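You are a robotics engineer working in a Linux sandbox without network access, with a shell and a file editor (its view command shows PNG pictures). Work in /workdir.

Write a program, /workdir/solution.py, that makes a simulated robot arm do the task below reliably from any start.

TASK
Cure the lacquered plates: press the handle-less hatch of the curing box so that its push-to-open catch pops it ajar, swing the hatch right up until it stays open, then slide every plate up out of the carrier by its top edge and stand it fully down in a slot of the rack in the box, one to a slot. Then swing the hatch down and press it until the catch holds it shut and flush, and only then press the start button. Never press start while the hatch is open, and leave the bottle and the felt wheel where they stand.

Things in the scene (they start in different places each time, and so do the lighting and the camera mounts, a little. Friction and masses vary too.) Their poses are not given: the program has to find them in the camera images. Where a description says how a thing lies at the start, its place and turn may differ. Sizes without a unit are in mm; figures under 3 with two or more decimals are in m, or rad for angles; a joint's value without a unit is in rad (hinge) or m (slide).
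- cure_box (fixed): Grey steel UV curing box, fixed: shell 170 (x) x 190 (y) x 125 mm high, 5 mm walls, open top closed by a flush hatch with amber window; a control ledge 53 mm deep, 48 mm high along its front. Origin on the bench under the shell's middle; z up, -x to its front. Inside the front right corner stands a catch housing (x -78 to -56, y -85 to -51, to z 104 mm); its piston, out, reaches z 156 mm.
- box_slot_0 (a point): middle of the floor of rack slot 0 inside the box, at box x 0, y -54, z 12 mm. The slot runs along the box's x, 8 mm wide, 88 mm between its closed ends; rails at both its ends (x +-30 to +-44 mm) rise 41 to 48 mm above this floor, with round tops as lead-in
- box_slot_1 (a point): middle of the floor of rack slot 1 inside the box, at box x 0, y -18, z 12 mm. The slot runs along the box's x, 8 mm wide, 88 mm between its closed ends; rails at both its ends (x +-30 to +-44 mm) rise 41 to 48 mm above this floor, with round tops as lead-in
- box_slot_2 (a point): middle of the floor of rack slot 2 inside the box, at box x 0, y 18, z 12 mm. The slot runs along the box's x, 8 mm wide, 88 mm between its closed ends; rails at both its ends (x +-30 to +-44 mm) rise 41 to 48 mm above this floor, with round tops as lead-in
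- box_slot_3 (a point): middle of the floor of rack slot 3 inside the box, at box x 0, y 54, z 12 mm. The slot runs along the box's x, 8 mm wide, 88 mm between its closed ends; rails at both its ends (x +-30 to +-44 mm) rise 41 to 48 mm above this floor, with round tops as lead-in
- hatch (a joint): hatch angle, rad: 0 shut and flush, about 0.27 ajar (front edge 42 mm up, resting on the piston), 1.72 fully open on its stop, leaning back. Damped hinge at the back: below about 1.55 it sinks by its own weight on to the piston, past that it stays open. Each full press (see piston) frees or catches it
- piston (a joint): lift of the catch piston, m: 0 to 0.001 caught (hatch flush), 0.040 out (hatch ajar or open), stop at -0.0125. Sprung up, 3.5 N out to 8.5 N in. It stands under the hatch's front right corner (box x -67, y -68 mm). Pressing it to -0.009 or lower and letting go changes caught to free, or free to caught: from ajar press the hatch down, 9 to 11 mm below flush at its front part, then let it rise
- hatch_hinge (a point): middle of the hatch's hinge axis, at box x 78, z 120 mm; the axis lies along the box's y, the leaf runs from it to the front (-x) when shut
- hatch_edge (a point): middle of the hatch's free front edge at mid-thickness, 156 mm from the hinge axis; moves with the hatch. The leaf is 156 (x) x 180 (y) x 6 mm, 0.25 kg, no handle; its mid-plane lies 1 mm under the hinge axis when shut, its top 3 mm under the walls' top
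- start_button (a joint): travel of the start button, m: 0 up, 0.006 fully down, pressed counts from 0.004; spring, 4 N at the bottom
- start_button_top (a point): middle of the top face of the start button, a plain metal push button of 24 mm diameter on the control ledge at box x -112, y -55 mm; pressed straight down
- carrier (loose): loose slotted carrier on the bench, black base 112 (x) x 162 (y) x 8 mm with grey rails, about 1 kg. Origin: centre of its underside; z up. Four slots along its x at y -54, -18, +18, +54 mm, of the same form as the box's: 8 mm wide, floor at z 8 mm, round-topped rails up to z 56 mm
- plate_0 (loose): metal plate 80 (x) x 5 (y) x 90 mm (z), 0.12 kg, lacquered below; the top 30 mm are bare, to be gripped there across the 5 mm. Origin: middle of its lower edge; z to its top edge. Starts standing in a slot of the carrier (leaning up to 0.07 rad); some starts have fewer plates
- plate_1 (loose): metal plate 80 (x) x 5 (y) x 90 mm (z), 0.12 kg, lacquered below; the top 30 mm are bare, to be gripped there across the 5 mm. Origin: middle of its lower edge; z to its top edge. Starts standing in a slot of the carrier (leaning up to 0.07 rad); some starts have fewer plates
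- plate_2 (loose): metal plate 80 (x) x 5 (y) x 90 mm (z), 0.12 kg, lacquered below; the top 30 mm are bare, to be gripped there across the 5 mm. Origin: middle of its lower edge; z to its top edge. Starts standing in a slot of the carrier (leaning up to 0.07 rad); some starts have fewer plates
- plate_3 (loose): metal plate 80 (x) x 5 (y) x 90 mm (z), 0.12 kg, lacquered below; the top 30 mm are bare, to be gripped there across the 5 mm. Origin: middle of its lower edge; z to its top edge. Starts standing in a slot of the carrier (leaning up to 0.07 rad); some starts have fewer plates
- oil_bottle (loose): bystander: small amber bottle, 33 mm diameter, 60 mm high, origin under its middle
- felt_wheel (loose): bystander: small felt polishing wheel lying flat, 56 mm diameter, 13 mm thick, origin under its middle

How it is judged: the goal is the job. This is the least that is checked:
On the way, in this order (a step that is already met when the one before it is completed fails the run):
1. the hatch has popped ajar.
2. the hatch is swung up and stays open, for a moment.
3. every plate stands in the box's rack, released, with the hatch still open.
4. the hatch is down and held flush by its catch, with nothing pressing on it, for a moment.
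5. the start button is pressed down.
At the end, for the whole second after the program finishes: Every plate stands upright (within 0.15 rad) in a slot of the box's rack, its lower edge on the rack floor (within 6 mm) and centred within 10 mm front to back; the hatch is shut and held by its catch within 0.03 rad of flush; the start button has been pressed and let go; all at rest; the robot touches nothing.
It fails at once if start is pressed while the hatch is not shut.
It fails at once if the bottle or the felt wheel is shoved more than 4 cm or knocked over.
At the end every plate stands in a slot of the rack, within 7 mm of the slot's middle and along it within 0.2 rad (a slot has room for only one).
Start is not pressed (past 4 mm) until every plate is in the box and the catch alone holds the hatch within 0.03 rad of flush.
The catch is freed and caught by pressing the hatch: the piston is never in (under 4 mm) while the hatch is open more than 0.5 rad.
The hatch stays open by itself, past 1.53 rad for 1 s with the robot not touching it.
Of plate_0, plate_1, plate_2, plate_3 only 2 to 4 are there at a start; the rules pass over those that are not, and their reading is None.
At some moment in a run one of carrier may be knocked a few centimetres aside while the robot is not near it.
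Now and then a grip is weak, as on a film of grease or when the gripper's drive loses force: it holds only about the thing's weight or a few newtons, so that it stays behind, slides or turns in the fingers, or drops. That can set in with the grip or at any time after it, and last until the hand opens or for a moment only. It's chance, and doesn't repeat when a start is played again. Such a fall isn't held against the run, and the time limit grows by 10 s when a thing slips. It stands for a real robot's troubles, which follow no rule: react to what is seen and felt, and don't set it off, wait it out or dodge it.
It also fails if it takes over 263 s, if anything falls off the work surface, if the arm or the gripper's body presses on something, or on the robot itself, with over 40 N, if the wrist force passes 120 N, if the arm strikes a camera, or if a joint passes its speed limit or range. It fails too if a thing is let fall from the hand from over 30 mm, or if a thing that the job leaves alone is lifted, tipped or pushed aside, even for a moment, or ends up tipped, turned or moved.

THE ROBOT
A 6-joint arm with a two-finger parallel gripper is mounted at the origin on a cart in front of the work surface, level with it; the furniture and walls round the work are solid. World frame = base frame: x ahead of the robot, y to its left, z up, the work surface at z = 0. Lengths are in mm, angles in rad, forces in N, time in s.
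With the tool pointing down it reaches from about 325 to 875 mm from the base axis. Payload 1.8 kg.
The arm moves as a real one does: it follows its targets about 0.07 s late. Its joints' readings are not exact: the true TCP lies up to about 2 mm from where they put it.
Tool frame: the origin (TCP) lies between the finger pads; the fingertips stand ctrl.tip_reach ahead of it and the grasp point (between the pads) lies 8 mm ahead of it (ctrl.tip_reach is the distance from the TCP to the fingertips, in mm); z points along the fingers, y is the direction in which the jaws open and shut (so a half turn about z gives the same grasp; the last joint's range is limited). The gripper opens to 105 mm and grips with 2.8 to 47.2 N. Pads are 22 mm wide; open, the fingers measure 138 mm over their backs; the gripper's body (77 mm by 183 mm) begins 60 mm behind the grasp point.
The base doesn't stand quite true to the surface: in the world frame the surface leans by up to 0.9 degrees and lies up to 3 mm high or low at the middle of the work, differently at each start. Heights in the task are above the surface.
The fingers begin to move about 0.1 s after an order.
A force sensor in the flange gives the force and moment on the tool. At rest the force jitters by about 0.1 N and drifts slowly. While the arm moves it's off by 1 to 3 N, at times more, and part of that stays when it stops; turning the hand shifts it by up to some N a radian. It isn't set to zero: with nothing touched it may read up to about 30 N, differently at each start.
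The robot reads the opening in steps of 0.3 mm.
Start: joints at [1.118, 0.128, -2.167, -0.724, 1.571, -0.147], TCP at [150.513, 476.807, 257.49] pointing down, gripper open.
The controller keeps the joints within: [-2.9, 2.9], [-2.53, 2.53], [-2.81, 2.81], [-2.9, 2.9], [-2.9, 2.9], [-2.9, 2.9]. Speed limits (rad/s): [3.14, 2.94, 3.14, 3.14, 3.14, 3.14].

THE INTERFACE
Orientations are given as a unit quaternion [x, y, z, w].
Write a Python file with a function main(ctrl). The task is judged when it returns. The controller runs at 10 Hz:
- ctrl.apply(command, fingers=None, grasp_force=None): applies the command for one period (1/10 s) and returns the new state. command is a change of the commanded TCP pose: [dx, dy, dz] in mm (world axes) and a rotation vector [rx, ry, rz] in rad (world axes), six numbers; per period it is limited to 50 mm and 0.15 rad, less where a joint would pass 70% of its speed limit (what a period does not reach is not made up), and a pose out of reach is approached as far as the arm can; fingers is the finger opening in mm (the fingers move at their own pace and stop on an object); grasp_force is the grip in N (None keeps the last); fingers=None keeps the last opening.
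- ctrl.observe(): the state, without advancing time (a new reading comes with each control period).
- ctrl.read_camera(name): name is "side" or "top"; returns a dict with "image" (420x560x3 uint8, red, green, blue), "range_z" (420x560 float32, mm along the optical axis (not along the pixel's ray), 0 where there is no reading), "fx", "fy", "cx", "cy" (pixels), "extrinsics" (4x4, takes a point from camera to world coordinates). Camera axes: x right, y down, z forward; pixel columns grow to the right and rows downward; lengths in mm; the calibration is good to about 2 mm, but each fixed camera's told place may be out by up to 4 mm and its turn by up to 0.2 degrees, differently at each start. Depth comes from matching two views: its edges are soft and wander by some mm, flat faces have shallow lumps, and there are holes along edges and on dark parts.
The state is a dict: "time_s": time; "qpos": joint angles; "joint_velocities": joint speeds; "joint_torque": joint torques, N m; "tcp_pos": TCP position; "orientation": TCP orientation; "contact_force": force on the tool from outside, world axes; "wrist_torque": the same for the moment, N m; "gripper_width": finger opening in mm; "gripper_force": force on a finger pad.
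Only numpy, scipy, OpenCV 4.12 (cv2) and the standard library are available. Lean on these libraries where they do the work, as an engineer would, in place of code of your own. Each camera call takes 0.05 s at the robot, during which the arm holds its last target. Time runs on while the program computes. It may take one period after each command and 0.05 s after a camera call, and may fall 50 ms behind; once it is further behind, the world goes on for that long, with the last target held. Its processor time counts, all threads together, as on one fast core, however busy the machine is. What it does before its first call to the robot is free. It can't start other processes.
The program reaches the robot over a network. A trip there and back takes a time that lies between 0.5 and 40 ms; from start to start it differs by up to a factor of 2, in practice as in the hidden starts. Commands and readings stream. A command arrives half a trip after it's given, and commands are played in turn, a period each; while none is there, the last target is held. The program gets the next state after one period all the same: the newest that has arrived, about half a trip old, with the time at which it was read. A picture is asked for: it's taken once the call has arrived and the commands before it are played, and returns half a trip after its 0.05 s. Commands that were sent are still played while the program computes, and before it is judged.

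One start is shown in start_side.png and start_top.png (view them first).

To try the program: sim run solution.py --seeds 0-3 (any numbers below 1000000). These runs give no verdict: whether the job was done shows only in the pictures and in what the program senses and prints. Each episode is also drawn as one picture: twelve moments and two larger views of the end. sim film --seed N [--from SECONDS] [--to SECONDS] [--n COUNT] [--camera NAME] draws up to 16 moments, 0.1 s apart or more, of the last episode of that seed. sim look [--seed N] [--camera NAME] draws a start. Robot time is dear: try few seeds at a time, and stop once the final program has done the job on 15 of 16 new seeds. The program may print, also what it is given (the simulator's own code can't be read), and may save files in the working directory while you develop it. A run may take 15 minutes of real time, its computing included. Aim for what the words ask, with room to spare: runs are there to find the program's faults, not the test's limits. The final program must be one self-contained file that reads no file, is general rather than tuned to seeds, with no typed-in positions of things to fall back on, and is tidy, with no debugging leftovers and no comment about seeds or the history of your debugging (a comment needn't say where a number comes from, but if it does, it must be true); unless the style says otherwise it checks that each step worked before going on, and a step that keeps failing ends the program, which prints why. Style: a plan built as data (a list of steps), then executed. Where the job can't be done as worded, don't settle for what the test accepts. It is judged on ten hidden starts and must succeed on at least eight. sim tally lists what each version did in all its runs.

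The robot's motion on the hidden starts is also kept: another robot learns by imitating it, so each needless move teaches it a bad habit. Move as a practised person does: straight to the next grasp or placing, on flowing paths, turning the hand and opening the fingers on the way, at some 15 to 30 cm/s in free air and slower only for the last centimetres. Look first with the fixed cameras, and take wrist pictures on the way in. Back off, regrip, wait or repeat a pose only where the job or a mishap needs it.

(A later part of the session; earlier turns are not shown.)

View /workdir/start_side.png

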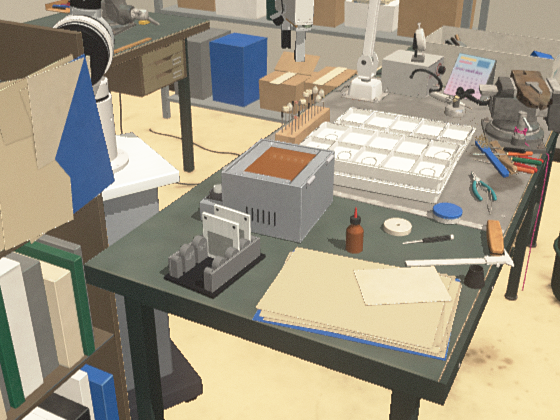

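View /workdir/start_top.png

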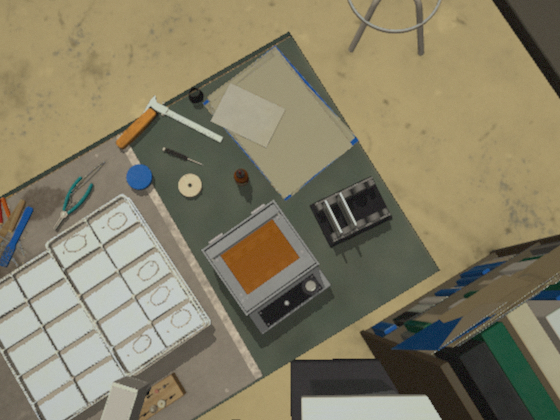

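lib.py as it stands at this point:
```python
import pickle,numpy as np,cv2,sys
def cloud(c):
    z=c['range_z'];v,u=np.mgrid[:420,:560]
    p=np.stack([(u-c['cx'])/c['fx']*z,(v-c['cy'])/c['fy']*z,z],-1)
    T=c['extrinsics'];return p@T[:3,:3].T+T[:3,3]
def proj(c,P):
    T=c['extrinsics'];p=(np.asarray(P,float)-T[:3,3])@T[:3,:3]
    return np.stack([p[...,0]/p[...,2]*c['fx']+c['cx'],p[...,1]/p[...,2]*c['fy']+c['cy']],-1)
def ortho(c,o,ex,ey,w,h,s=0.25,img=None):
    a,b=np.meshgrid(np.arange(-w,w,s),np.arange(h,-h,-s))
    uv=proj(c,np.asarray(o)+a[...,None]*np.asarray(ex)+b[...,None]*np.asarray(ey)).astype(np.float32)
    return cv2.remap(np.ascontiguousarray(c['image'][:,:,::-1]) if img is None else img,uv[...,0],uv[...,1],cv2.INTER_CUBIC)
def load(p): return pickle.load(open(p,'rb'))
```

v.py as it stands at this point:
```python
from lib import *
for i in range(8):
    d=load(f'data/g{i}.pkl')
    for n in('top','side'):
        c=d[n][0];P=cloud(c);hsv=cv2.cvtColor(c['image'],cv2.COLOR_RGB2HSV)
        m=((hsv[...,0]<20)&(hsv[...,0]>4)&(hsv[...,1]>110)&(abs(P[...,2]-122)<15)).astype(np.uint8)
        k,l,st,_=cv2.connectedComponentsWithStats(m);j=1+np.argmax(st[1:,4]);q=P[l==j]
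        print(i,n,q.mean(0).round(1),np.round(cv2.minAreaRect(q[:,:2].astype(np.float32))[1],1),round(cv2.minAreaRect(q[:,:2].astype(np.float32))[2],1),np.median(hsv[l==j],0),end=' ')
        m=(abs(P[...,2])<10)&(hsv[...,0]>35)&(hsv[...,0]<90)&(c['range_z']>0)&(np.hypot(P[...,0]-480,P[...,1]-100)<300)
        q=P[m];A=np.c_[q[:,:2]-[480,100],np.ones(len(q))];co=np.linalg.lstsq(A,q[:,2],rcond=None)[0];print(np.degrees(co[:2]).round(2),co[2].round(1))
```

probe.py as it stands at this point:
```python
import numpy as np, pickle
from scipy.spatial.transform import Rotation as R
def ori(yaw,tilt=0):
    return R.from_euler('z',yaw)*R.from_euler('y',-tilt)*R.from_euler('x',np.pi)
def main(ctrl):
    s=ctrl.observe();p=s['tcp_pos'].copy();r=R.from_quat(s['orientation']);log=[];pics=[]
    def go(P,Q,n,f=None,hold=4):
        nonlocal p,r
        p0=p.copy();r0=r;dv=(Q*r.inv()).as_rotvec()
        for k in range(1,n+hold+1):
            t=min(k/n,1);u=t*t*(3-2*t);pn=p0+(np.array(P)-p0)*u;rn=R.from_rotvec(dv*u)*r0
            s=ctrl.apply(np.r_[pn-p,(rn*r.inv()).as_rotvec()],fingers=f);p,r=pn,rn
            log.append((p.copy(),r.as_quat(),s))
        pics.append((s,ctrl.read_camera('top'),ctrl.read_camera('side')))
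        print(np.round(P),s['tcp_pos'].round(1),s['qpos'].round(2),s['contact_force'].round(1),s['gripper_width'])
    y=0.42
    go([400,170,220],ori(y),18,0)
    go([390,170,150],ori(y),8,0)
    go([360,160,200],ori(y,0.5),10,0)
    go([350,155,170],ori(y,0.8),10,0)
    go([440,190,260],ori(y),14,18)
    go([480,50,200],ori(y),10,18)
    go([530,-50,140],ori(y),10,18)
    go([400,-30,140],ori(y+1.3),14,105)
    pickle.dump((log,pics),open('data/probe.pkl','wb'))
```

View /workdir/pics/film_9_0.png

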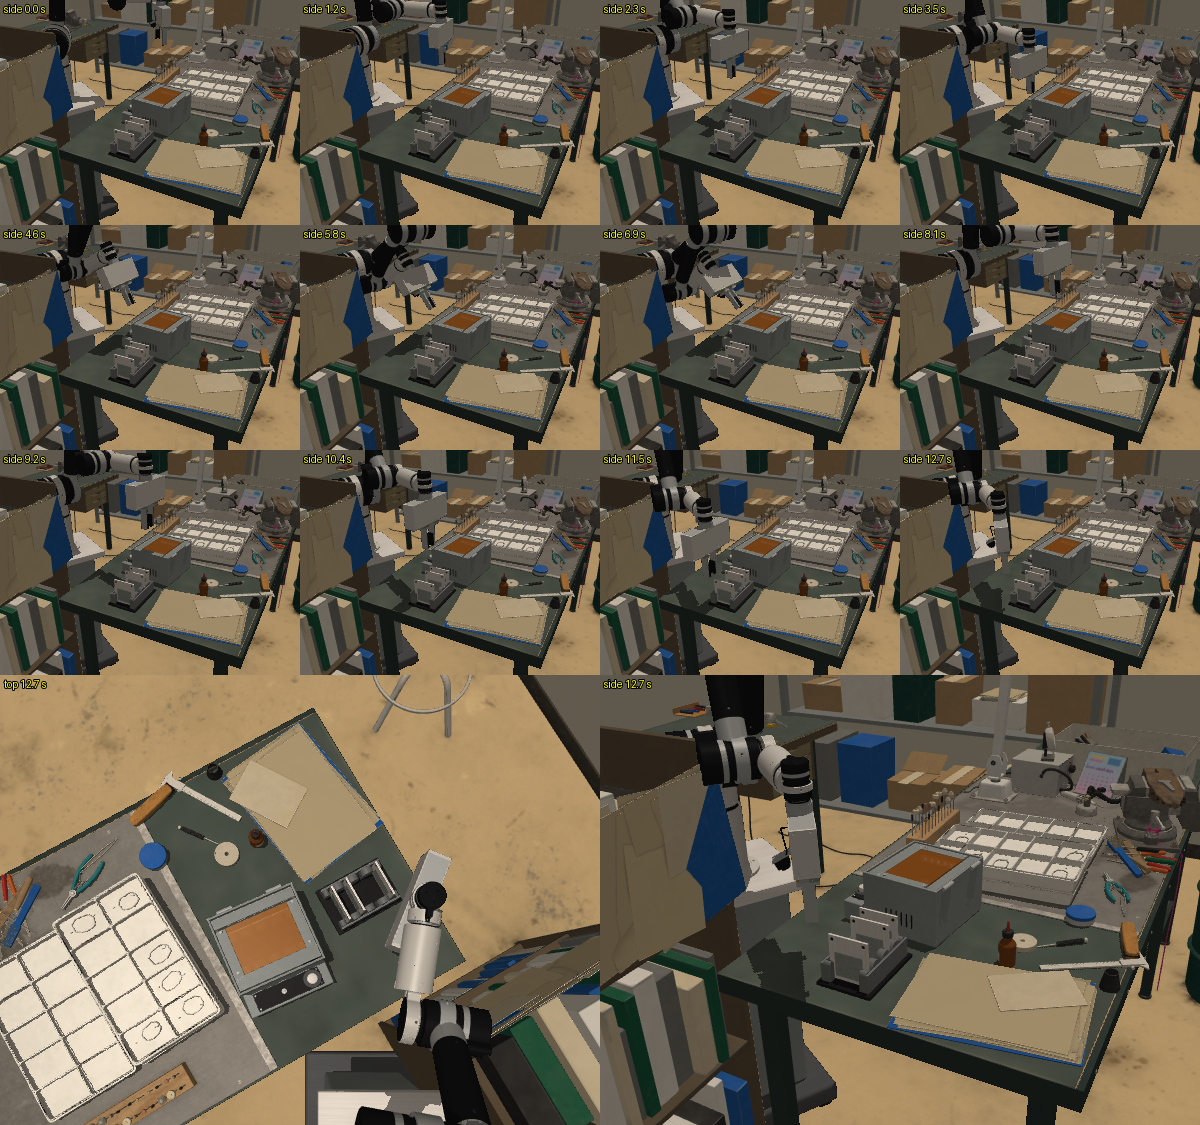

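```bash
cd /workdir; python3 - <<'E'
s=open('probe.py').read()
s=s[:s.index('    y=0.42')]+'''    y=0.42
    go([425,250,200],ori(y),18,0)
    go([425,250,150],ori(y),8,0)
    go([450,270,230],ori(y,0.3),10,0)
    go([450,300,230],R.from_rotvec(-0.7*np.array([np.cos(y),np.sin(y),0]))*ori(y),12,0)
    go([450,300,230],R.from_rotvec(0.5*np.array([np.cos(y),np.sin(y),0]))*ori(y),18,0)
    go([475,270,260],ori(y),14,18)
    go([580,50,220],ori(y),14,18)
    go([580,50,140],ori(y),10,18)
    go([560,150,200],ori(y+1.3),14,105)
    pickle.dump((log,pics),open('data/probe.pkl','wb'))
'''
s=s.replace("        print(np.round(P)","        pickle.dump((log,pics),open('data/probe.pkl','wb'))\n        print(np.round(P)")
open('probe.py','w').write(s)
E
sim run probe.py --seeds 0; cat > v.py <<'E'
from lib import *
log,pics=load('data/probe.pkl')
t=[]
for s,a,b in pics:
    t.append(np.hstack([cv2.resize(a['image'][150:400,150:420,::-1],None,fx=1.4,fy=1.4),cv2.resize(b['image'][20:270,130:400,::-1],None,fx=1.4,fy=1.4)]))
cv2.imwrite('a.png',np.vstack([np.hstack(t[3*k:3*k+3]) for k in range(3)]))
E
python3 v.py
```

View /workdir/a.png

```text
seed 0: ran (18.03 s)
  peaks (forces smoothed over 0.04 s; joint_speed as a share of its limit): {'wrist_N': 0.98, 'joint_speed': 0.38}
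  printed:
    [425 250 200] [425.2 250.1 201.1] [ 0.38  0.25 -2.27 -0.95  1.57 -0.04] [ 8.5 -0.1 -7.7] 0.558
    [425 250 150] [425.4 250.2 149.8] [ 0.38  0.4  -2.32 -1.15  1.57 -0.04] [ 9.  -0.2 -6.8] 0.558
    [450 270 230] [450.3 270.3 231.1] [ 0.4   0.33 -2.36 -1.43  1.58 -0.02] [ 8.8 -0.7 -4.6] 0.558
    [450 300 230] [449.5 300.7 231.3] [ 0.68  0.36 -1.97 -0.55  0.9   0.33] [ 8.9 -1.3 -7.6] 0.558
    [450 300 230] [450.6 301.  231.9] [ 0.28  0.28 -2.12 -0.75  2.06 -0.16] [ 8.8  0.  -6.2] 0.558
    [475 270 260] [475.1 270.2 260.3] [ 0.38  0.23 -2.03 -0.69  1.57 -0.04] [ 8.9 -0.8 -7.8] 18.135
    [580  50 220] [580.1  50.1 220.9] [-0.04  0.38 -1.97 -0.78  1.57 -0.46] [ 9.1  0.  -6.9] 18.135
    [580  50 140] [580.2  50.2 140. ] [-0.04  0.55 -2.04 -1.03  1.57 -0.46] [ 9.  -0.6 -7. ] 18.135
    [560 150 200] [559.9 149.7 200. ] [ 0.13  0.41 -2.   -0.84  1.57 -1.58] [-2.3  3.9 -7.6] 104.904
seed 0 drawn, picture: /workdir/pics/film_10_0.png
1 run
```

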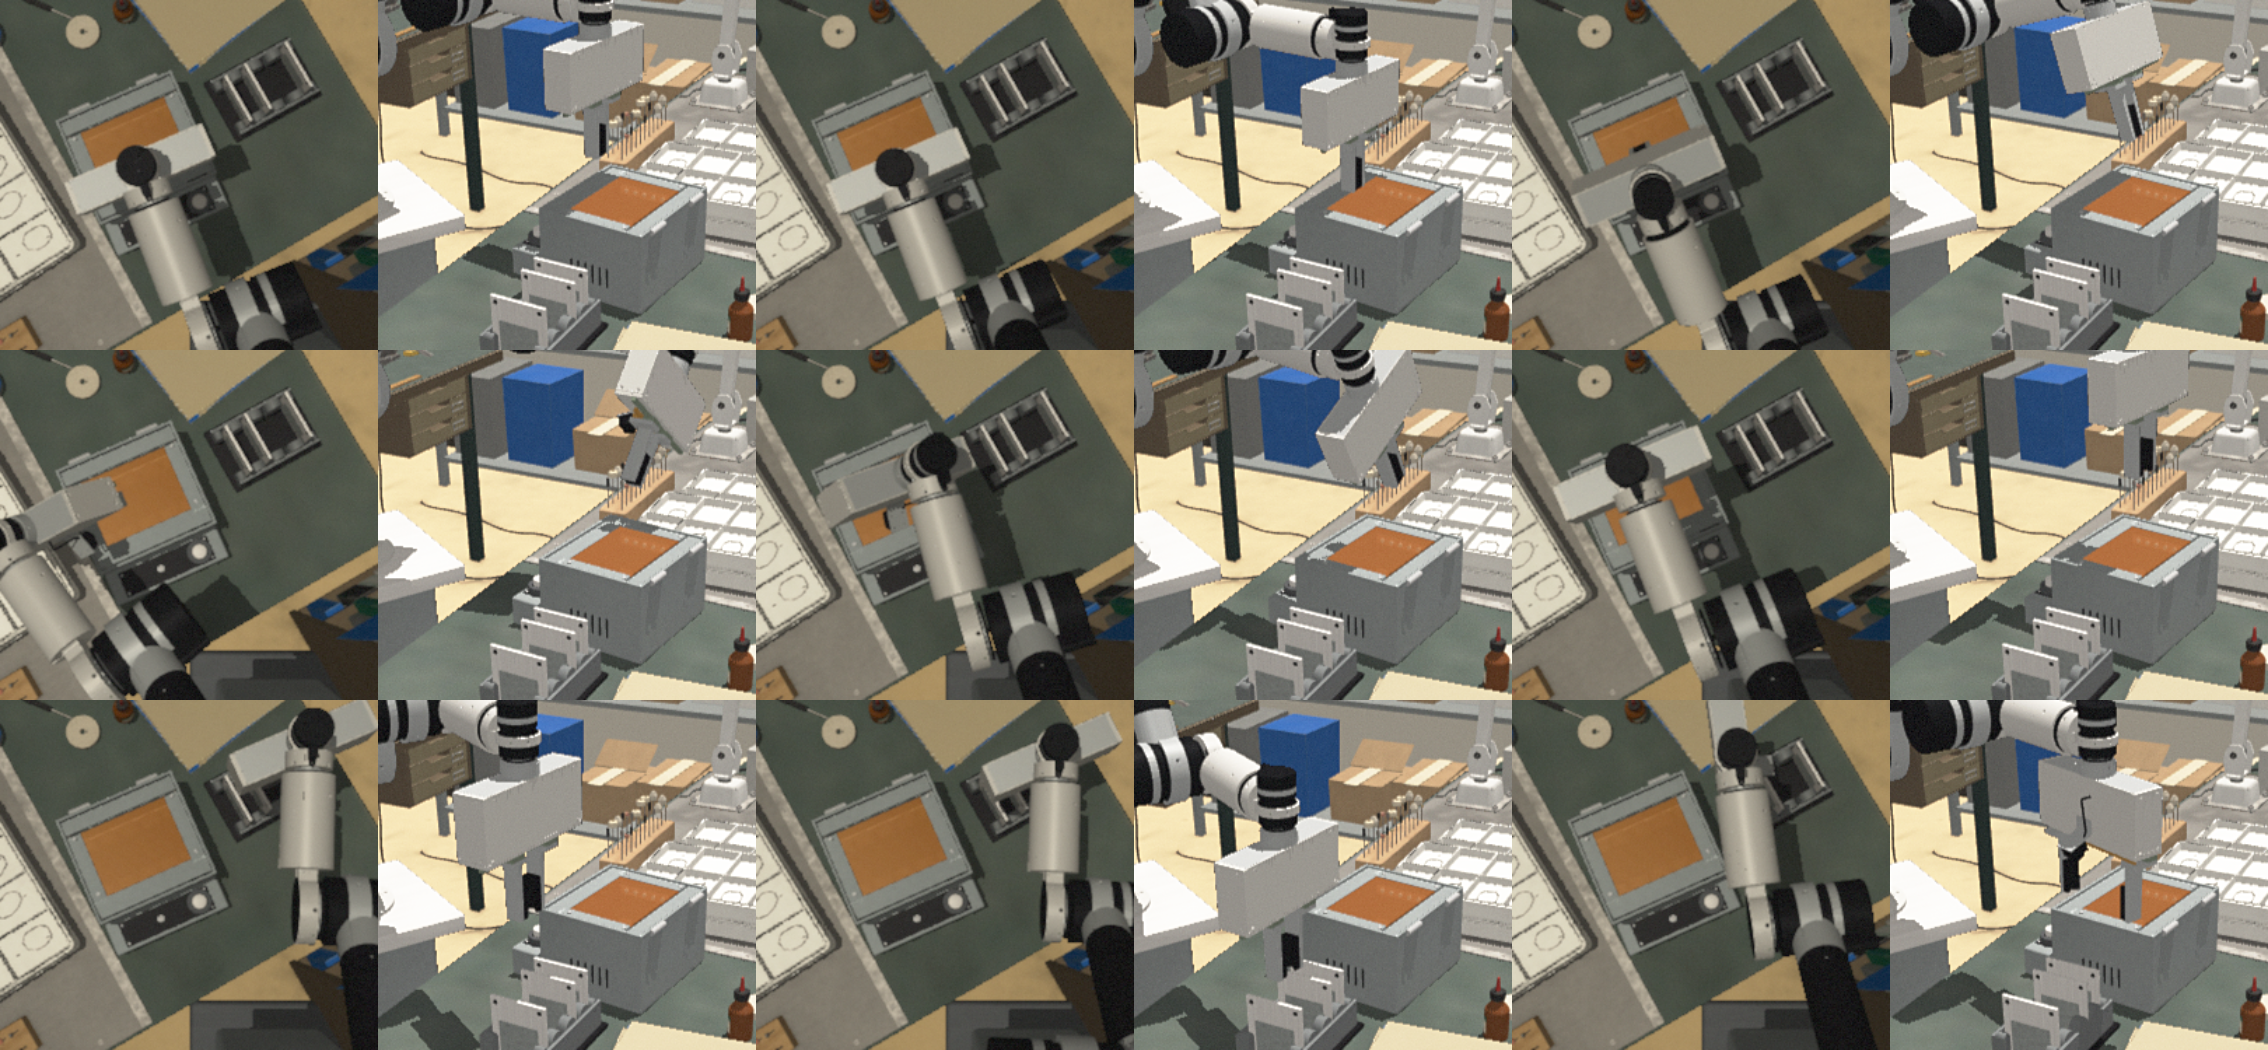

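```bash
cd /workdir; cat > kin.py <<'E'
from lib import *
from scipy.spatial.transform import Rotation as R
from scipy.optimize import least_squares
def fk(q,p):
    d1,a2,a3,d4,d5,d6=p
    e=np.array([np.cos(q[0]),np.sin(q[0]),0]);n=np.array([-e[1],e[0],0]);z=np.array([0,0,1.])
    a=q[1];b=a-q[2];c=b+q[3]
    dirv=lambda t:np.sin(t)*e+np.cos(t)*z
    w=d1*z+a2*dirv(a)+a3*dirv(b)+d4*n
    t=np.sin(q[4])*dirv(c+np.pi/2)-np.cos(q[4])*n
    return w+d5*dirv(c)+d6*t,t,w
if __name__=='__main__':
    log,pics=load('data/probe.pkl')
    Q=np.array([l[2]['qpos'] for l in log]);P=np.array([l[2]['tcp_pos'] for l in log])
    r=least_squares(lambda p:(np.array([fk(q,p)[0] for q in Q])-P).ravel(),[100,400,400,70,150,250]);print(r.x,abs(r.fun).max())
    print(fk(Q[70],r.x)[1],R.from_quat(log[70][2]['orientation']).as_matrix()[:,2])
    np.set_printoptions(precision=2,suppress=True,linewidth=200)
    for l in log[:36]+log[-50:-18]: print(round(l[2]['time_s'],2),l[0],l[2]['tcp_pos']-l[0],l[2]['contact_force'],l[2]['wrist_torque'],l[2]['gripper_width'])
E
python3 kin.py; cat > v.py <<'E'
from lib import *
log,pics=load('data/probe.pkl')
t=[]
for k in (1,3,5,6,7,8):
    s,a,b=pics[k];u,v=proj(b,s['tcp_pos']+[0,0,50]).astype(int);v=max(v,65)
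    t.append(cv2.resize(b['image'][v-65:v+65,u-60:u+60,::-1],None,fx=6,fy=6,interpolation=cv2.INTER_CUBIC))
cv2.imwrite('a.png',np.vstack([np.hstack(t[3*k:3*k+3]) for k in range(2)]))
E
python3 v.py
```

View /workdir/a.png

```text
[276.99 393.67 321.17  73.1  203.75 197.18] 3.694822225952521e-13
[ 0.14905491 -0.33645324 -0.92982893] [ 0.14905491 -0.33645324 -0.92982893]
0.09 [152.74 474.32 256.1 ] [-2.47  2.    0.47] [ 2.23  4.2  -7.03] [ 0.11 -0.13 -0.05] 105.462
0.19 [159.71 468.58 254.66] [-7.41  7.12  1.94] [ 1.06  5.37 -7.  ] [ 0.14 -0.07 -0.03] 97.65
0.29 [170.64 459.57 252.41] [-10.22  10.9    2.96] [ 2.12  4.66 -7.18] [ 0.15 -0.1  -0.04] 80.07300000000001
0.39 [184.96 447.77 249.46] [-12.66  12.11   3.18] [ 0.96  4.48 -6.23] [ 0.12 -0.12 -0.04] 61.101
0.49 [202.11 433.65 245.93] [-14.71  13.93   4.25] [ 2.97  4.97 -6.6 ] [ 0.12 -0.13 -0.05] 42.129
0.59 [221.51 417.66 241.93] [-16.55  15.61   4.91] [ 1.89  4.71 -7.96] [ 0.1  -0.15 -0.07] 22.878
0.69 [242.62 400.27 237.58] [-17.94  16.85   5.33] [ 2.8   4.61 -7.11] [ 0.09 -0.17 -0.05] 5.022
0.79 [264.85 381.95 233.  ] [-18.86  17.67   5.78] [ 3.81  4.27 -8.16] [ 0.07 -0.18 -0.06] 0.558
0.89 [287.65 363.17 228.3 ] [-19.16  18.15   7.82] [ 4.66  2.62 -8.59] [ 0.06 -0.21 -0.06] 0.558
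0.99 [310.44 344.39 223.6 ] [-18.77  18.39  10.34] [ 5.67  3.43 -7.39] [ 0.04 -0.23 -0.07] 0.558
1.09 [332.68 326.07 219.02] [-18.12  17.92  10.57] [ 6.19  2.58 -6.92] [ 0.01 -0.24 -0.06] 0.558
1.19 [353.78 308.68 214.67] [-17.12  16.88   9.95] [ 7.51  2.   -6.88] [ 0.   -0.28 -0.07] 0.558
1.29 [373.19 292.69 210.68] [-17.14  14.5    7.72] [ 6.59  1.01 -6.98] [-0.03 -0.29 -0.07] 0.558
1.39 [390.33 278.56 207.14] [-17.73  11.36   4.53] [ 7.64  1.78 -7.86] [-0.06 -0.28 -0.08] 0.558
1.49 [404.65 266.77 204.19] [-15.42   9.27   3.77] [ 8.78  1.16 -7.01] [-0.06 -0.33 -0.08] 0.558
1.59 [415.58 257.76 201.94] [-12.39   6.85   3.11] [ 8.27  0.93 -6.77] [-0.09 -0.32 -0.09] 0.558
1.69 [422.55 252.02 200.5 ] [-8.08  4.33  2.58] [ 8.77 -0.51 -7.59] [-0.09 -0.33 -0.09] 0.558
1.79 [425. 250. 200.] [-3.16  1.42  1.42] [ 8.62 -0.07 -7.43] [-0.1  -0.35 -0.08] 0.558
1.89 [425. 250. 200.] [-0.56 -0.12  0.55] [ 9.24 -0.13 -7.22] [-0.1  -0.33 -0.09] 0.558
1.99 [425. 250. 200.] [-0.17 -0.01  0.74] [ 8.83  0.2  -7.28] [-0.08 -0.31 -0.09] 0.558
2.09 [425. 250. 200.] [0.05 0.08 0.95] [ 8.74 -0.1  -7.55] [-0.08 -0.31 -0.08] 0.558
2.19 [425. 250. 200.] [0.2  0.14 1.1 ] [ 8.52 -0.06 -7.65] [-0.07 -0.31 -0.08] 0.558
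2.44 [425.   250.   197.85] [0.67 0.34 3.47] [ 8.45  0.09 -7.46] [-0.08 -0.3  -0.09] 0.558
2.54 [425.   250.   192.19] [2.24 0.97 8.18] [ 7.82 -0.52 -6.78] [-0.1  -0.29 -0.08] 0.558
2.64 [425.   250.   184.18] [ 4.64  1.92 12.3 ] [ 9.3  -0.22 -6.2 ] [-0.07 -0.34 -0.09] 0.558
2.74 [425. 250. 175.] [ 3.64  1.53 11.63] [ 9.15  0.34 -7.66] [-0.08 -0.29 -0.08] 0.558
2.84 [425.   250.   165.82] [ 3.31  1.4  10.76] [ 8.96 -0.53 -6.71] [-0.09 -0.32 -0.09] 0.558
2.94 [425.   250.   157.81] [3.2  1.36 9.24] [ 9.73  0.15 -6.83] [-0.08 -0.32 -0.08] 0.558
3.04 [425.   250.   152.15] [2.91 1.24 6.55] [ 9.1  -0.12 -6.3 ] [-0.07 -0.32 -0.1 ] 0.558
3.14 [425. 250. 150.] [1.79 0.79 2.43] [ 9.03 -0.58 -7.14] [-0.09 -0.32 -0.08] 0.558
3.24 [425. 250. 150.] [1.04 0.49 0.22] [ 9.06 -0.36 -6.93] [-0.08 -0.32 -0.08] 0.558
3.34 [425. 250. 150.] [0.85 0.39 0.15] [ 9.1  -0.43 -6.76] [-0.08 -0.33 -0.08] 0.558
3.44 [425. 250. 150.] [ 0.57  0.3  -0.05] [ 9.03 -0.28 -6.7 ] [-0.08 -0.31 -0.09] 0.558
3.54 [425. 250. 150.] [ 0.39  0.2  -0.2 ] [ 9.   -0.22 -6.84] [-0.07 -0.33 -0.08] 0.558
3.78 [425.7  250.56 152.24] [-0.55 -0.45 -2.57] [ 8.91 -0.51 -7.17] [-0.09 -0.31 -0.08] 0.558
3.88 [427.6  252.08 158.32] [-1.43 -1.55 -6.04] [ 9.4  -0.5  -7.82] [-0.1  -0.31 -0.09] 0.558
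11.38 [476.53 266.79 259.42] [-1.4   3.6   1.24] [ 8.52 -0.67 -7.89] [-0.1  -0.32 -0.09] 18.135
11.48 [480.82 257.81 257.78] [-5.21 11.72  2.88] [ 8.22  0.68 -8.19] [-0.02 -0.27 -0.08] 18.135
11.58 [487.4  244.02 255.28] [-6.85 17.02  5.57] [ 7.72  0.97 -8.16] [-0.01 -0.27 -0.07] 18.135
11.68 [495.82 226.38 252.07] [-6.25 19.36  9.63] [ 8.73 -0.62 -5.71] [-0.05 -0.3  -0.09] 18.135
11.78 [505.61 205.86 248.34] [-7.09 20.96 11.37] [ 9.1  -0.69 -6.59] [-0.06 -0.3  -0.09] 18.135
11.88 [516.33 183.41 244.26] [-7.66 22.4  11.81] [ 8.18 -0.81 -7.68] [-0.07 -0.29 -0.08] 18.135
11.98 [527.5 160.  240. ] [-8.16 23.04 11.52] [ 9.44 -0.11 -6.58] [-0.07 -0.31 -0.09] 18.135
12.08 [538.67 136.59 235.74] [-9.75 22.61  9.58] [ 9.52  0.33 -7.19] [-0.06 -0.32 -0.08] 18.135
12.18 [549.39 114.14 231.66] [-11.89  21.38   6.52] [ 9.08 -0.06 -6.97] [-0.07 -0.29 -0.08] 18.135
12.28 [559.18  93.62 227.93] [-11.12  19.67   5.98] [ 9.01  0.23 -7.57] [-0.1  -0.32 -0.08] 18.135
12.38 [567.6   75.98 224.72] [-9.78 17.11  5.48] [ 8.41  0.33 -7.72] [-0.11 -0.32 -0.09] 18.135
12.48 [574.18  62.19 222.22] [-8.03 13.64  4.76] [ 8.44  0.66 -6.79] [-0.09 -0.34 -0.08] 18.135
12.58 [578.47  53.21 220.58] [-5.    8.93  3.76] [ 9.17  0.05 -7.28] [-0.1  -0.33 -0.09] 18.135
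12.68 [580.  50. 220.] [-2.05  3.32  1.69] [ 8.82 -0.97 -7.35] [-0.12 -0.33 -0.07] 18.135
12.78 [580.  50. 220.] [-0.43  0.21  0.53] [ 8.89 -0.02 -7.05] [-0.08 -0.34 -0.09] 18.135
12.88 [580.  50. 220.] [-0.12  0.11  0.72] [ 8.89  0.21 -6.96] [-0.06 -0.32 -0.08] 18.135
12.98 [580.  50. 220.] [-0.01  0.1   0.83] [ 8.89 -0.05 -6.93] [-0.07 -0.32 -0.08] 18.135
13.08 [580.  50. 220.] [0.08 0.1  0.89] [ 9.09  0.01 -6.9 ] [-0.07 -0.33 -0.09] 18.135
13.32 [580.    50.   217.76] [0.48 0.1  3.52] [ 8.7  -0.36 -6.98] [-0.08 -0.3  -0.08] 18.135
13.43 [580.    50.   211.68] [2.14 0.04 9.17] [ 8.49  0.36 -6.43] [-0.07 -0.29 -0.08] 18.135
13.53 [580.    50.   202.72] [ 4.62 -0.06 14.1 ] [ 8.9   0.29 -6.  ] [-0.06 -0.34 -0.09] 18.135
13.62 [580.    50.   191.84] [ 3.24  0.   13.42] [ 8.31 -0.44 -7.47] [-0.09 -0.32 -0.08] 18.135
13.72 [580.  50. 180.] [ 2.59  0.   12.92] [ 8.26 -0.02 -6.85] [-0.07 -0.32 -0.09] 18.135
13.82 [580.    50.   168.16] [ 2.6   0.03 12.63] [ 8.15 -0.56 -6.92] [-0.07 -0.32 -0.08] 18.135
13.93 [580.    50.   157.28] [ 2.49  0.02 11.46] [ 8.55 -1.11 -6.6 ] [-0.08 -0.31 -0.09] 18.135
14.03 [580.    50.   148.32] [2.35 0.02 9.36] [ 8.32 -0.66 -6.87] [-0.09 -0.31 -0.09] 18.135
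14.12 [580.    50.   142.24] [1.59 0.08 6.  ] [ 9.01 -0.23 -6.94] [-0.1  -0.31 -0.08] 18.135
14.22 [580.  50. 140.] [0.76 0.21 2.01] [ 9.07  0.06 -7.22] [-0.07 -0.3  -0.08] 18.135
14.32 [580.  50. 140.] [0.48 0.27 0.15] [ 9.07 -0.25 -7.11] [-0.09 -0.32 -0.08] 18.135
14.43 [580.  50. 140.] [0.51 0.26 0.24] [ 9.   -0.36 -6.88] [-0.08 -0.33 -0.1 ] 18.135
14.53 [580.  50. 140.] [0.34 0.26 0.08] [ 8.95 -0.35 -6.57] [-0.09 -0.32 -0.08] 18.135
14.62 [580.  50. 140.] [0.23 0.25 0.02] [ 9.01 -0.57 -6.96] [-0.09 -0.31 -0.08] 18.135
```

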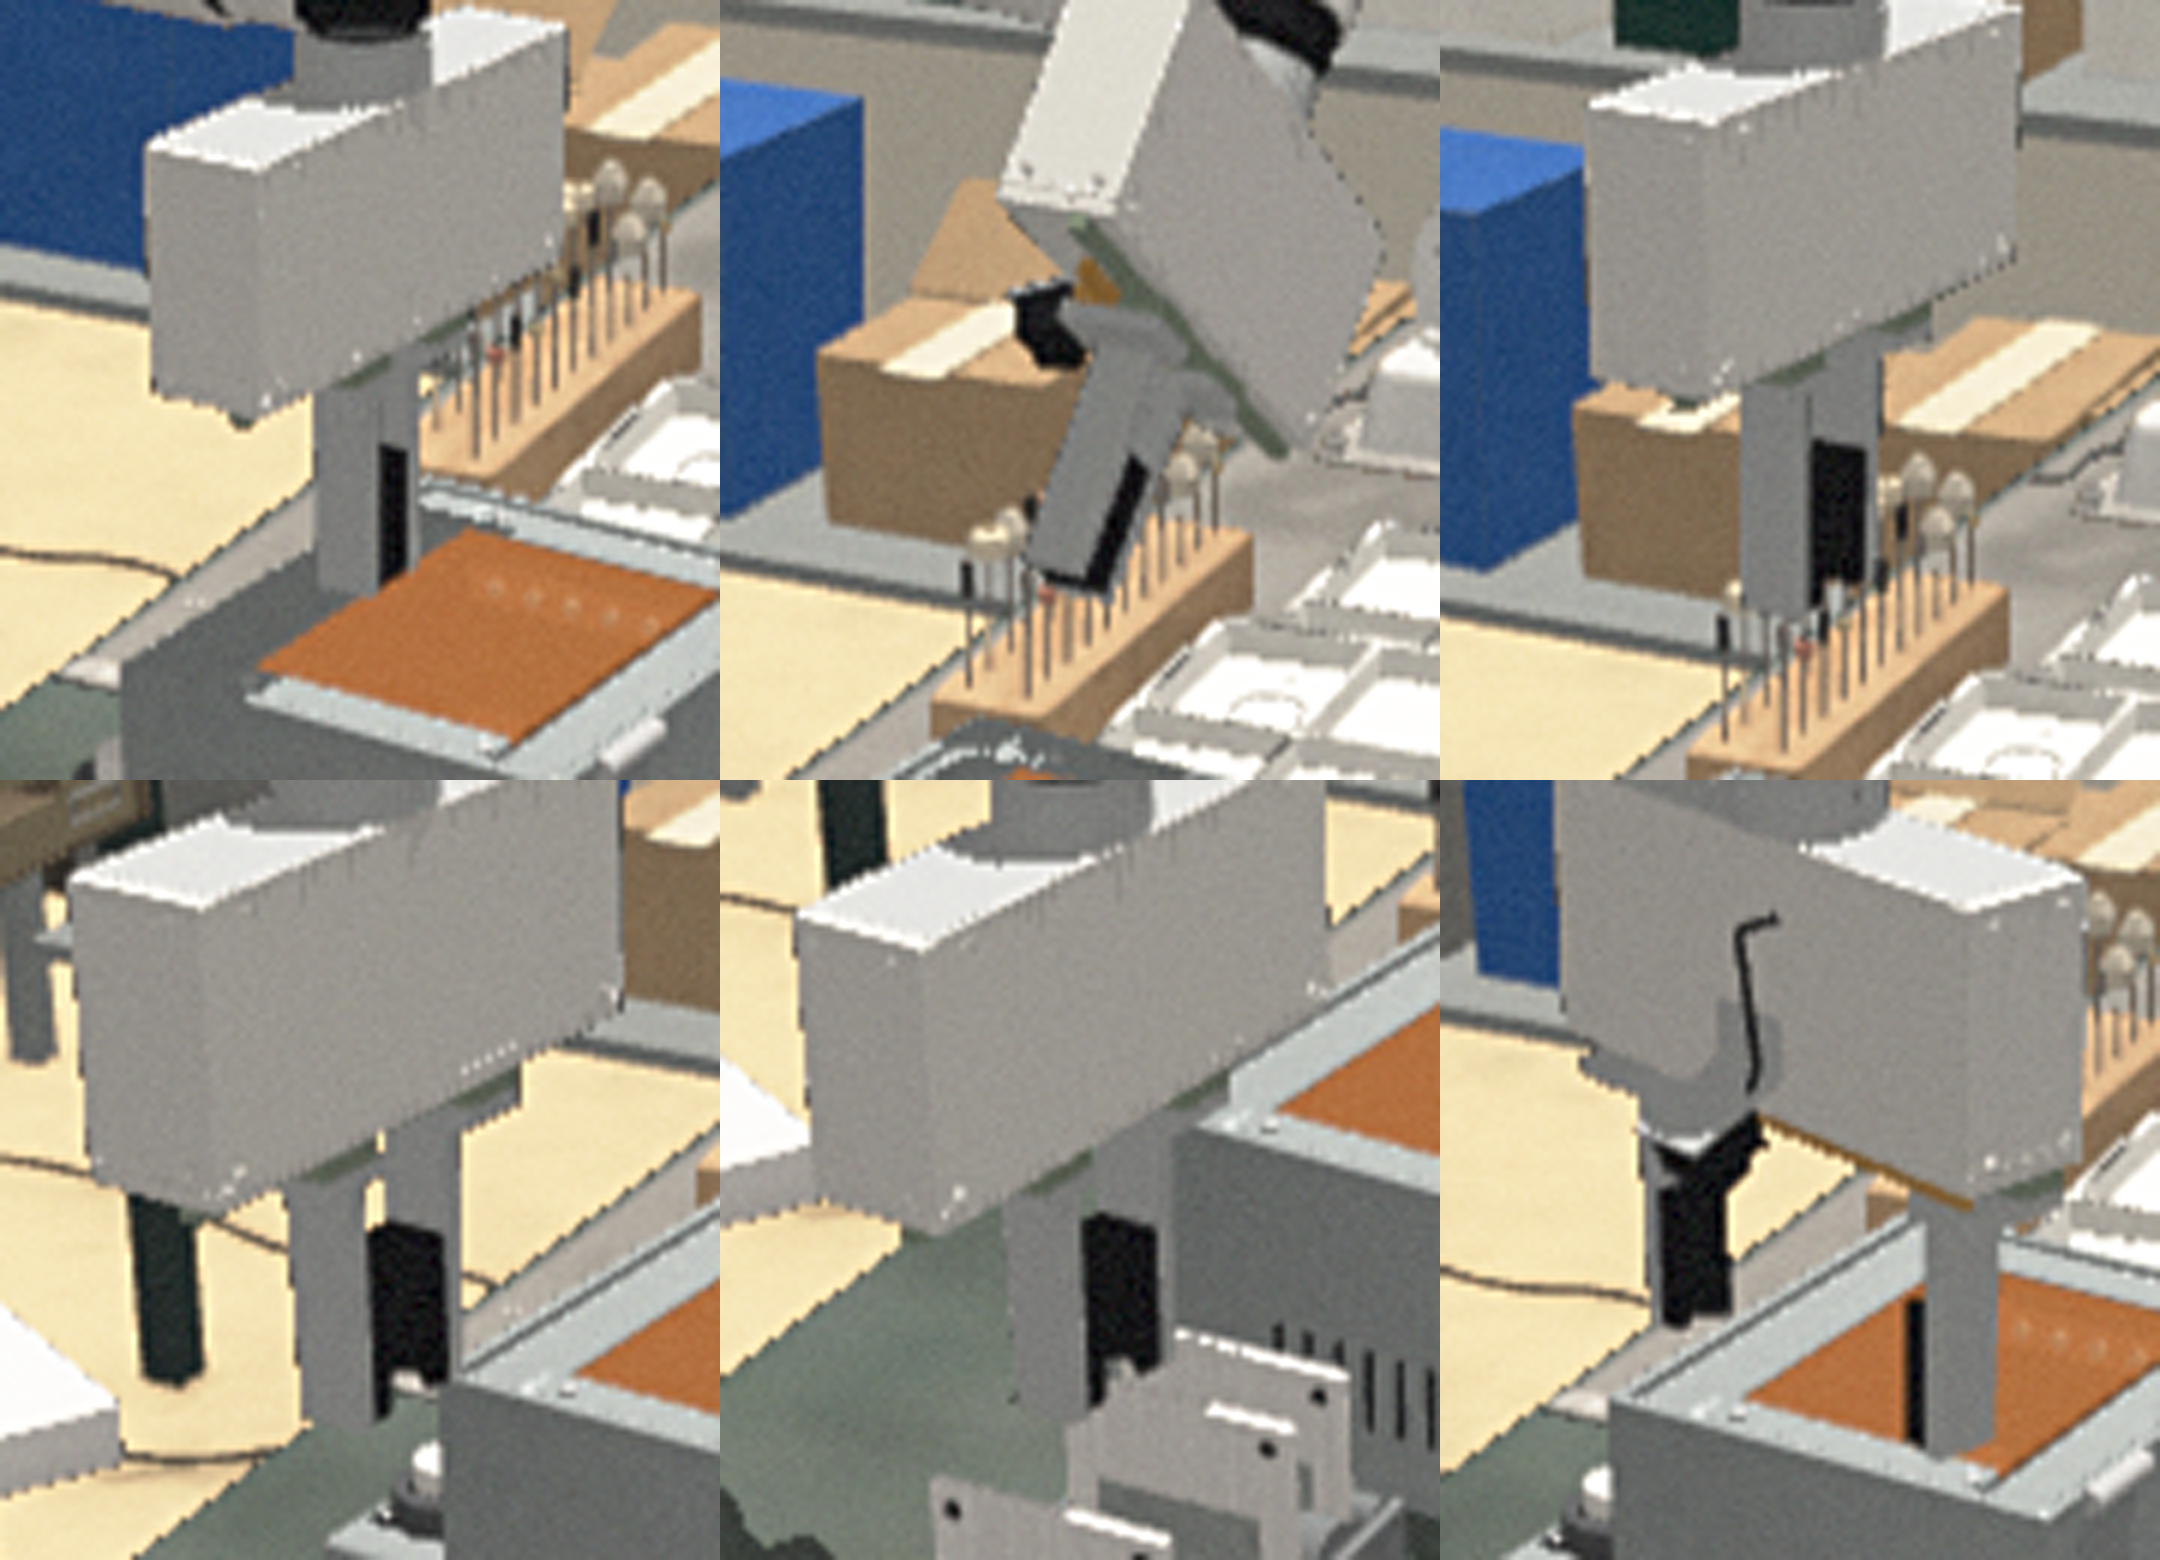

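```bash
cd /workdir; cat >> kin.py <<'E'
PAR=[276.99,393.67,321.17,73.1,203.75,197.18]
def ik(P,t):
    d1,a2,a3,d4,d5,d6=PAR
    w=np.array(P)-d6*np.array(t);r=np.hypot(*w[:2]);q1=np.arctan2(w[1],w[0])-np.arcsin(d4/r)
    e=np.array([np.cos(q1),np.sin(q1),0]);n=np.array([-e[1],e[0],0])
    q5=np.arccos(-t@n);c=np.arctan2(t@e,t[2])%(2*np.pi)-np.pi/2
    x=w@e-d5*np.sin(c);z=w[2]-d1-d5*np.cos(c)
    k=(x*x+z*z-a2*a2-a3*a3)/2/a2/a3
    q3=-np.arccos(k);q2=np.arctan2(x,z)-np.arctan2(a3*np.sin(-q3),a2+a3*k)
    return np.array([q1,q2,q3,c-q2+q3,q5]),x,z+d1
E
cat > v.py <<'E'
from kin import *
np.set_printoptions(precision=2,suppress=True,linewidth=200)
for yaw in (.42,.62):
 for tilt in (0,.4,.5,.6,.7,.8):
  e=np.array([np.cos(yaw),np.sin(yaw),0]);t=np.sin(tilt)*e+[0,0,-np.cos(tilt)]
  for bx in (-90,-60):
    tip=np.array([468,268,150])+bx*e
    print(yaw,tilt,bx,*ik(tip-19*t,t))
log,pics=load('data/probe.pkl')
t=[]
for k,cam,plane in ((8,2,'yz'),(8,2,'xz'),(3,2,'xz'),(7,2,'xz'),(7,2,'yz')):
    s=pics[k][0];c=pics[k][cam];M=R.from_quat(s['orientation']).as_matrix()
    q=((cloud(c)-s['tcp_pos'])@M).reshape(-1,3);col=c['image'].reshape(-1,3)
    m=(abs(q[:,0])<90)&(abs(q[:,1])<110)&(q[:,2]<30)&(q[:,2]>-160)
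    im=np.full((660,700,3),(120,60,0),np.uint8)
    for g in range(-100,161,20):
        cv2.line(im,(350+3*g,0),(350+3*g,660),(0,140,0) if g else (0,0,255));cv2.line(im,(0,510-3*g),(700,510-3*g),(0,140,0) if g else (0,0,255))
    for a,cc in zip(q[m],col[m]): cv2.circle(im,(int(350+3*a[int(plane[0]=='y')]),int(510+3*a[2])),2,cc[::-1].tolist(),-1)
    t.append(im)
s=pics[1][0];M=R.from_quat(s['orientation']).as_matrix()
t.append(cv2.resize(ortho(pics[1][1],s['tcp_pos']+[0,0,135],M[:,1],M[:,0],350/3,110,1/3),(700,660)))
cv2.imwrite('a.png',np.vstack([np.hstack(t[3*k:3*k+3]) for k in range(2)]))
for k in (0,1,5,6,7):
    s=pics[k][0];M=R.from_quat(s['orientation']).as_matrix();q=((cloud(pics[k][1])-s['tcp_pos'])@M).reshape(-1,3)
    m=(abs(q[:,0])<15)&(abs(q[:,1])>55)&(abs(q[:,1])<80)&(q[:,2]<-50);print(np.median(q[m,2]))
E
python3 v.py
```

View /workdir/a.png

```text
0.42 0 -90 [ 0.38  0.27 -2.44 -1.13  1.57] 240.11418352069984 366.18
0.42 0 -60 [ 0.38  0.32 -2.35 -1.09  1.57] 270.2876978064772 366.18
0.42 0.4 -90 [ 0.37  0.69 -2.7  -2.22  1.59] 171.33100876905365 269.8665260876994
0.42 0.4 -60 [ 0.37  0.66 -2.61 -2.09  1.59] 201.59780609736956 269.85236748279647
0.42 0.5 -90 [ 0.36  0.87 -2.72 -2.52  1.6 ] 160.513253242007 242.15224202283792
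0.42 0.5 -60 [ 0.37  0.81 -2.63 -2.37  1.6 ] 190.81381955881068 242.13364653609807
0.42 0.6 -90 [ 0.36  1.05 -2.72 -2.8   1.6 ] 152.50107868262094 213.51424475841458
0.42 0.6 -60 [ 0.37  0.96 -2.63 -2.62  1.6 ] 182.84001169914347 213.49147965626335
0.42 0.7 -90 [ 0.36  1.2  -2.69 -3.02  1.61] 147.37659061665988 184.2364504332464
0.42 0.7 -60 [ 0.36  1.1  -2.61 -2.84  1.61] 177.7581263137029 184.21029258584423
0.42 0.8 -90 [ 0.35  1.33 -2.64 -3.2   1.62] 145.19526862411539 154.60935550571367
0.42 0.8 -60 [ 0.36  1.23 -2.57 -3.02  1.61] 175.62270578254302 154.58114643596954
0.62 0 -90 [ 0.34  0.27 -2.44 -1.13  1.57] 240.1127407954271 366.18
0.62 0 -60 [ 0.35  0.32 -2.35 -1.09  1.57] 270.28679721193834 366.18
0.62 0.4 -90 [ 0.27  0.67 -2.71 -2.18  1.7 ] 169.68869274334776 273.8661898359042
0.62 0.4 -60 [ 0.3   0.64 -2.61 -2.06  1.69] 200.18916125243186 273.26798138795755
0.62 0.5 -90 [ 0.25  0.85 -2.74 -2.48  1.74] 157.85746551981288 247.179466084179
0.62 0.5 -60 [ 0.28  0.79 -2.64 -2.33  1.73] 188.5557251264574 246.3855162282893
0.62 0.6 -90 [ 0.23  1.03 -2.74 -2.77  1.79] 148.6104677529899 219.42192147057972
0.62 0.6 -60 [ 0.26  0.94 -2.65 -2.59  1.77] 179.56387834897683 218.4348024738686
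0.62 0.7 -90 [ 0.21  1.2  -2.72 -3.    1.83] 142.0979226337521 190.77882642432115
0.62 0.7 -60 [ 0.25  1.09 -2.63 -2.82  1.81] 173.36009362546008 189.62056365559738
0.62 0.8 -90 [ 0.19  1.33 -2.67 -3.19  1.88] 138.49007579470702 161.44365076272334
0.62 0.8 -60 [ 0.23  1.22 -2.59 -3.    1.85] 170.0999967379661 160.16074600337757
-158.60459096386109
-158.40577633048895
-157.61837418686545
-157.9717567101306
-158.5000235220843
```

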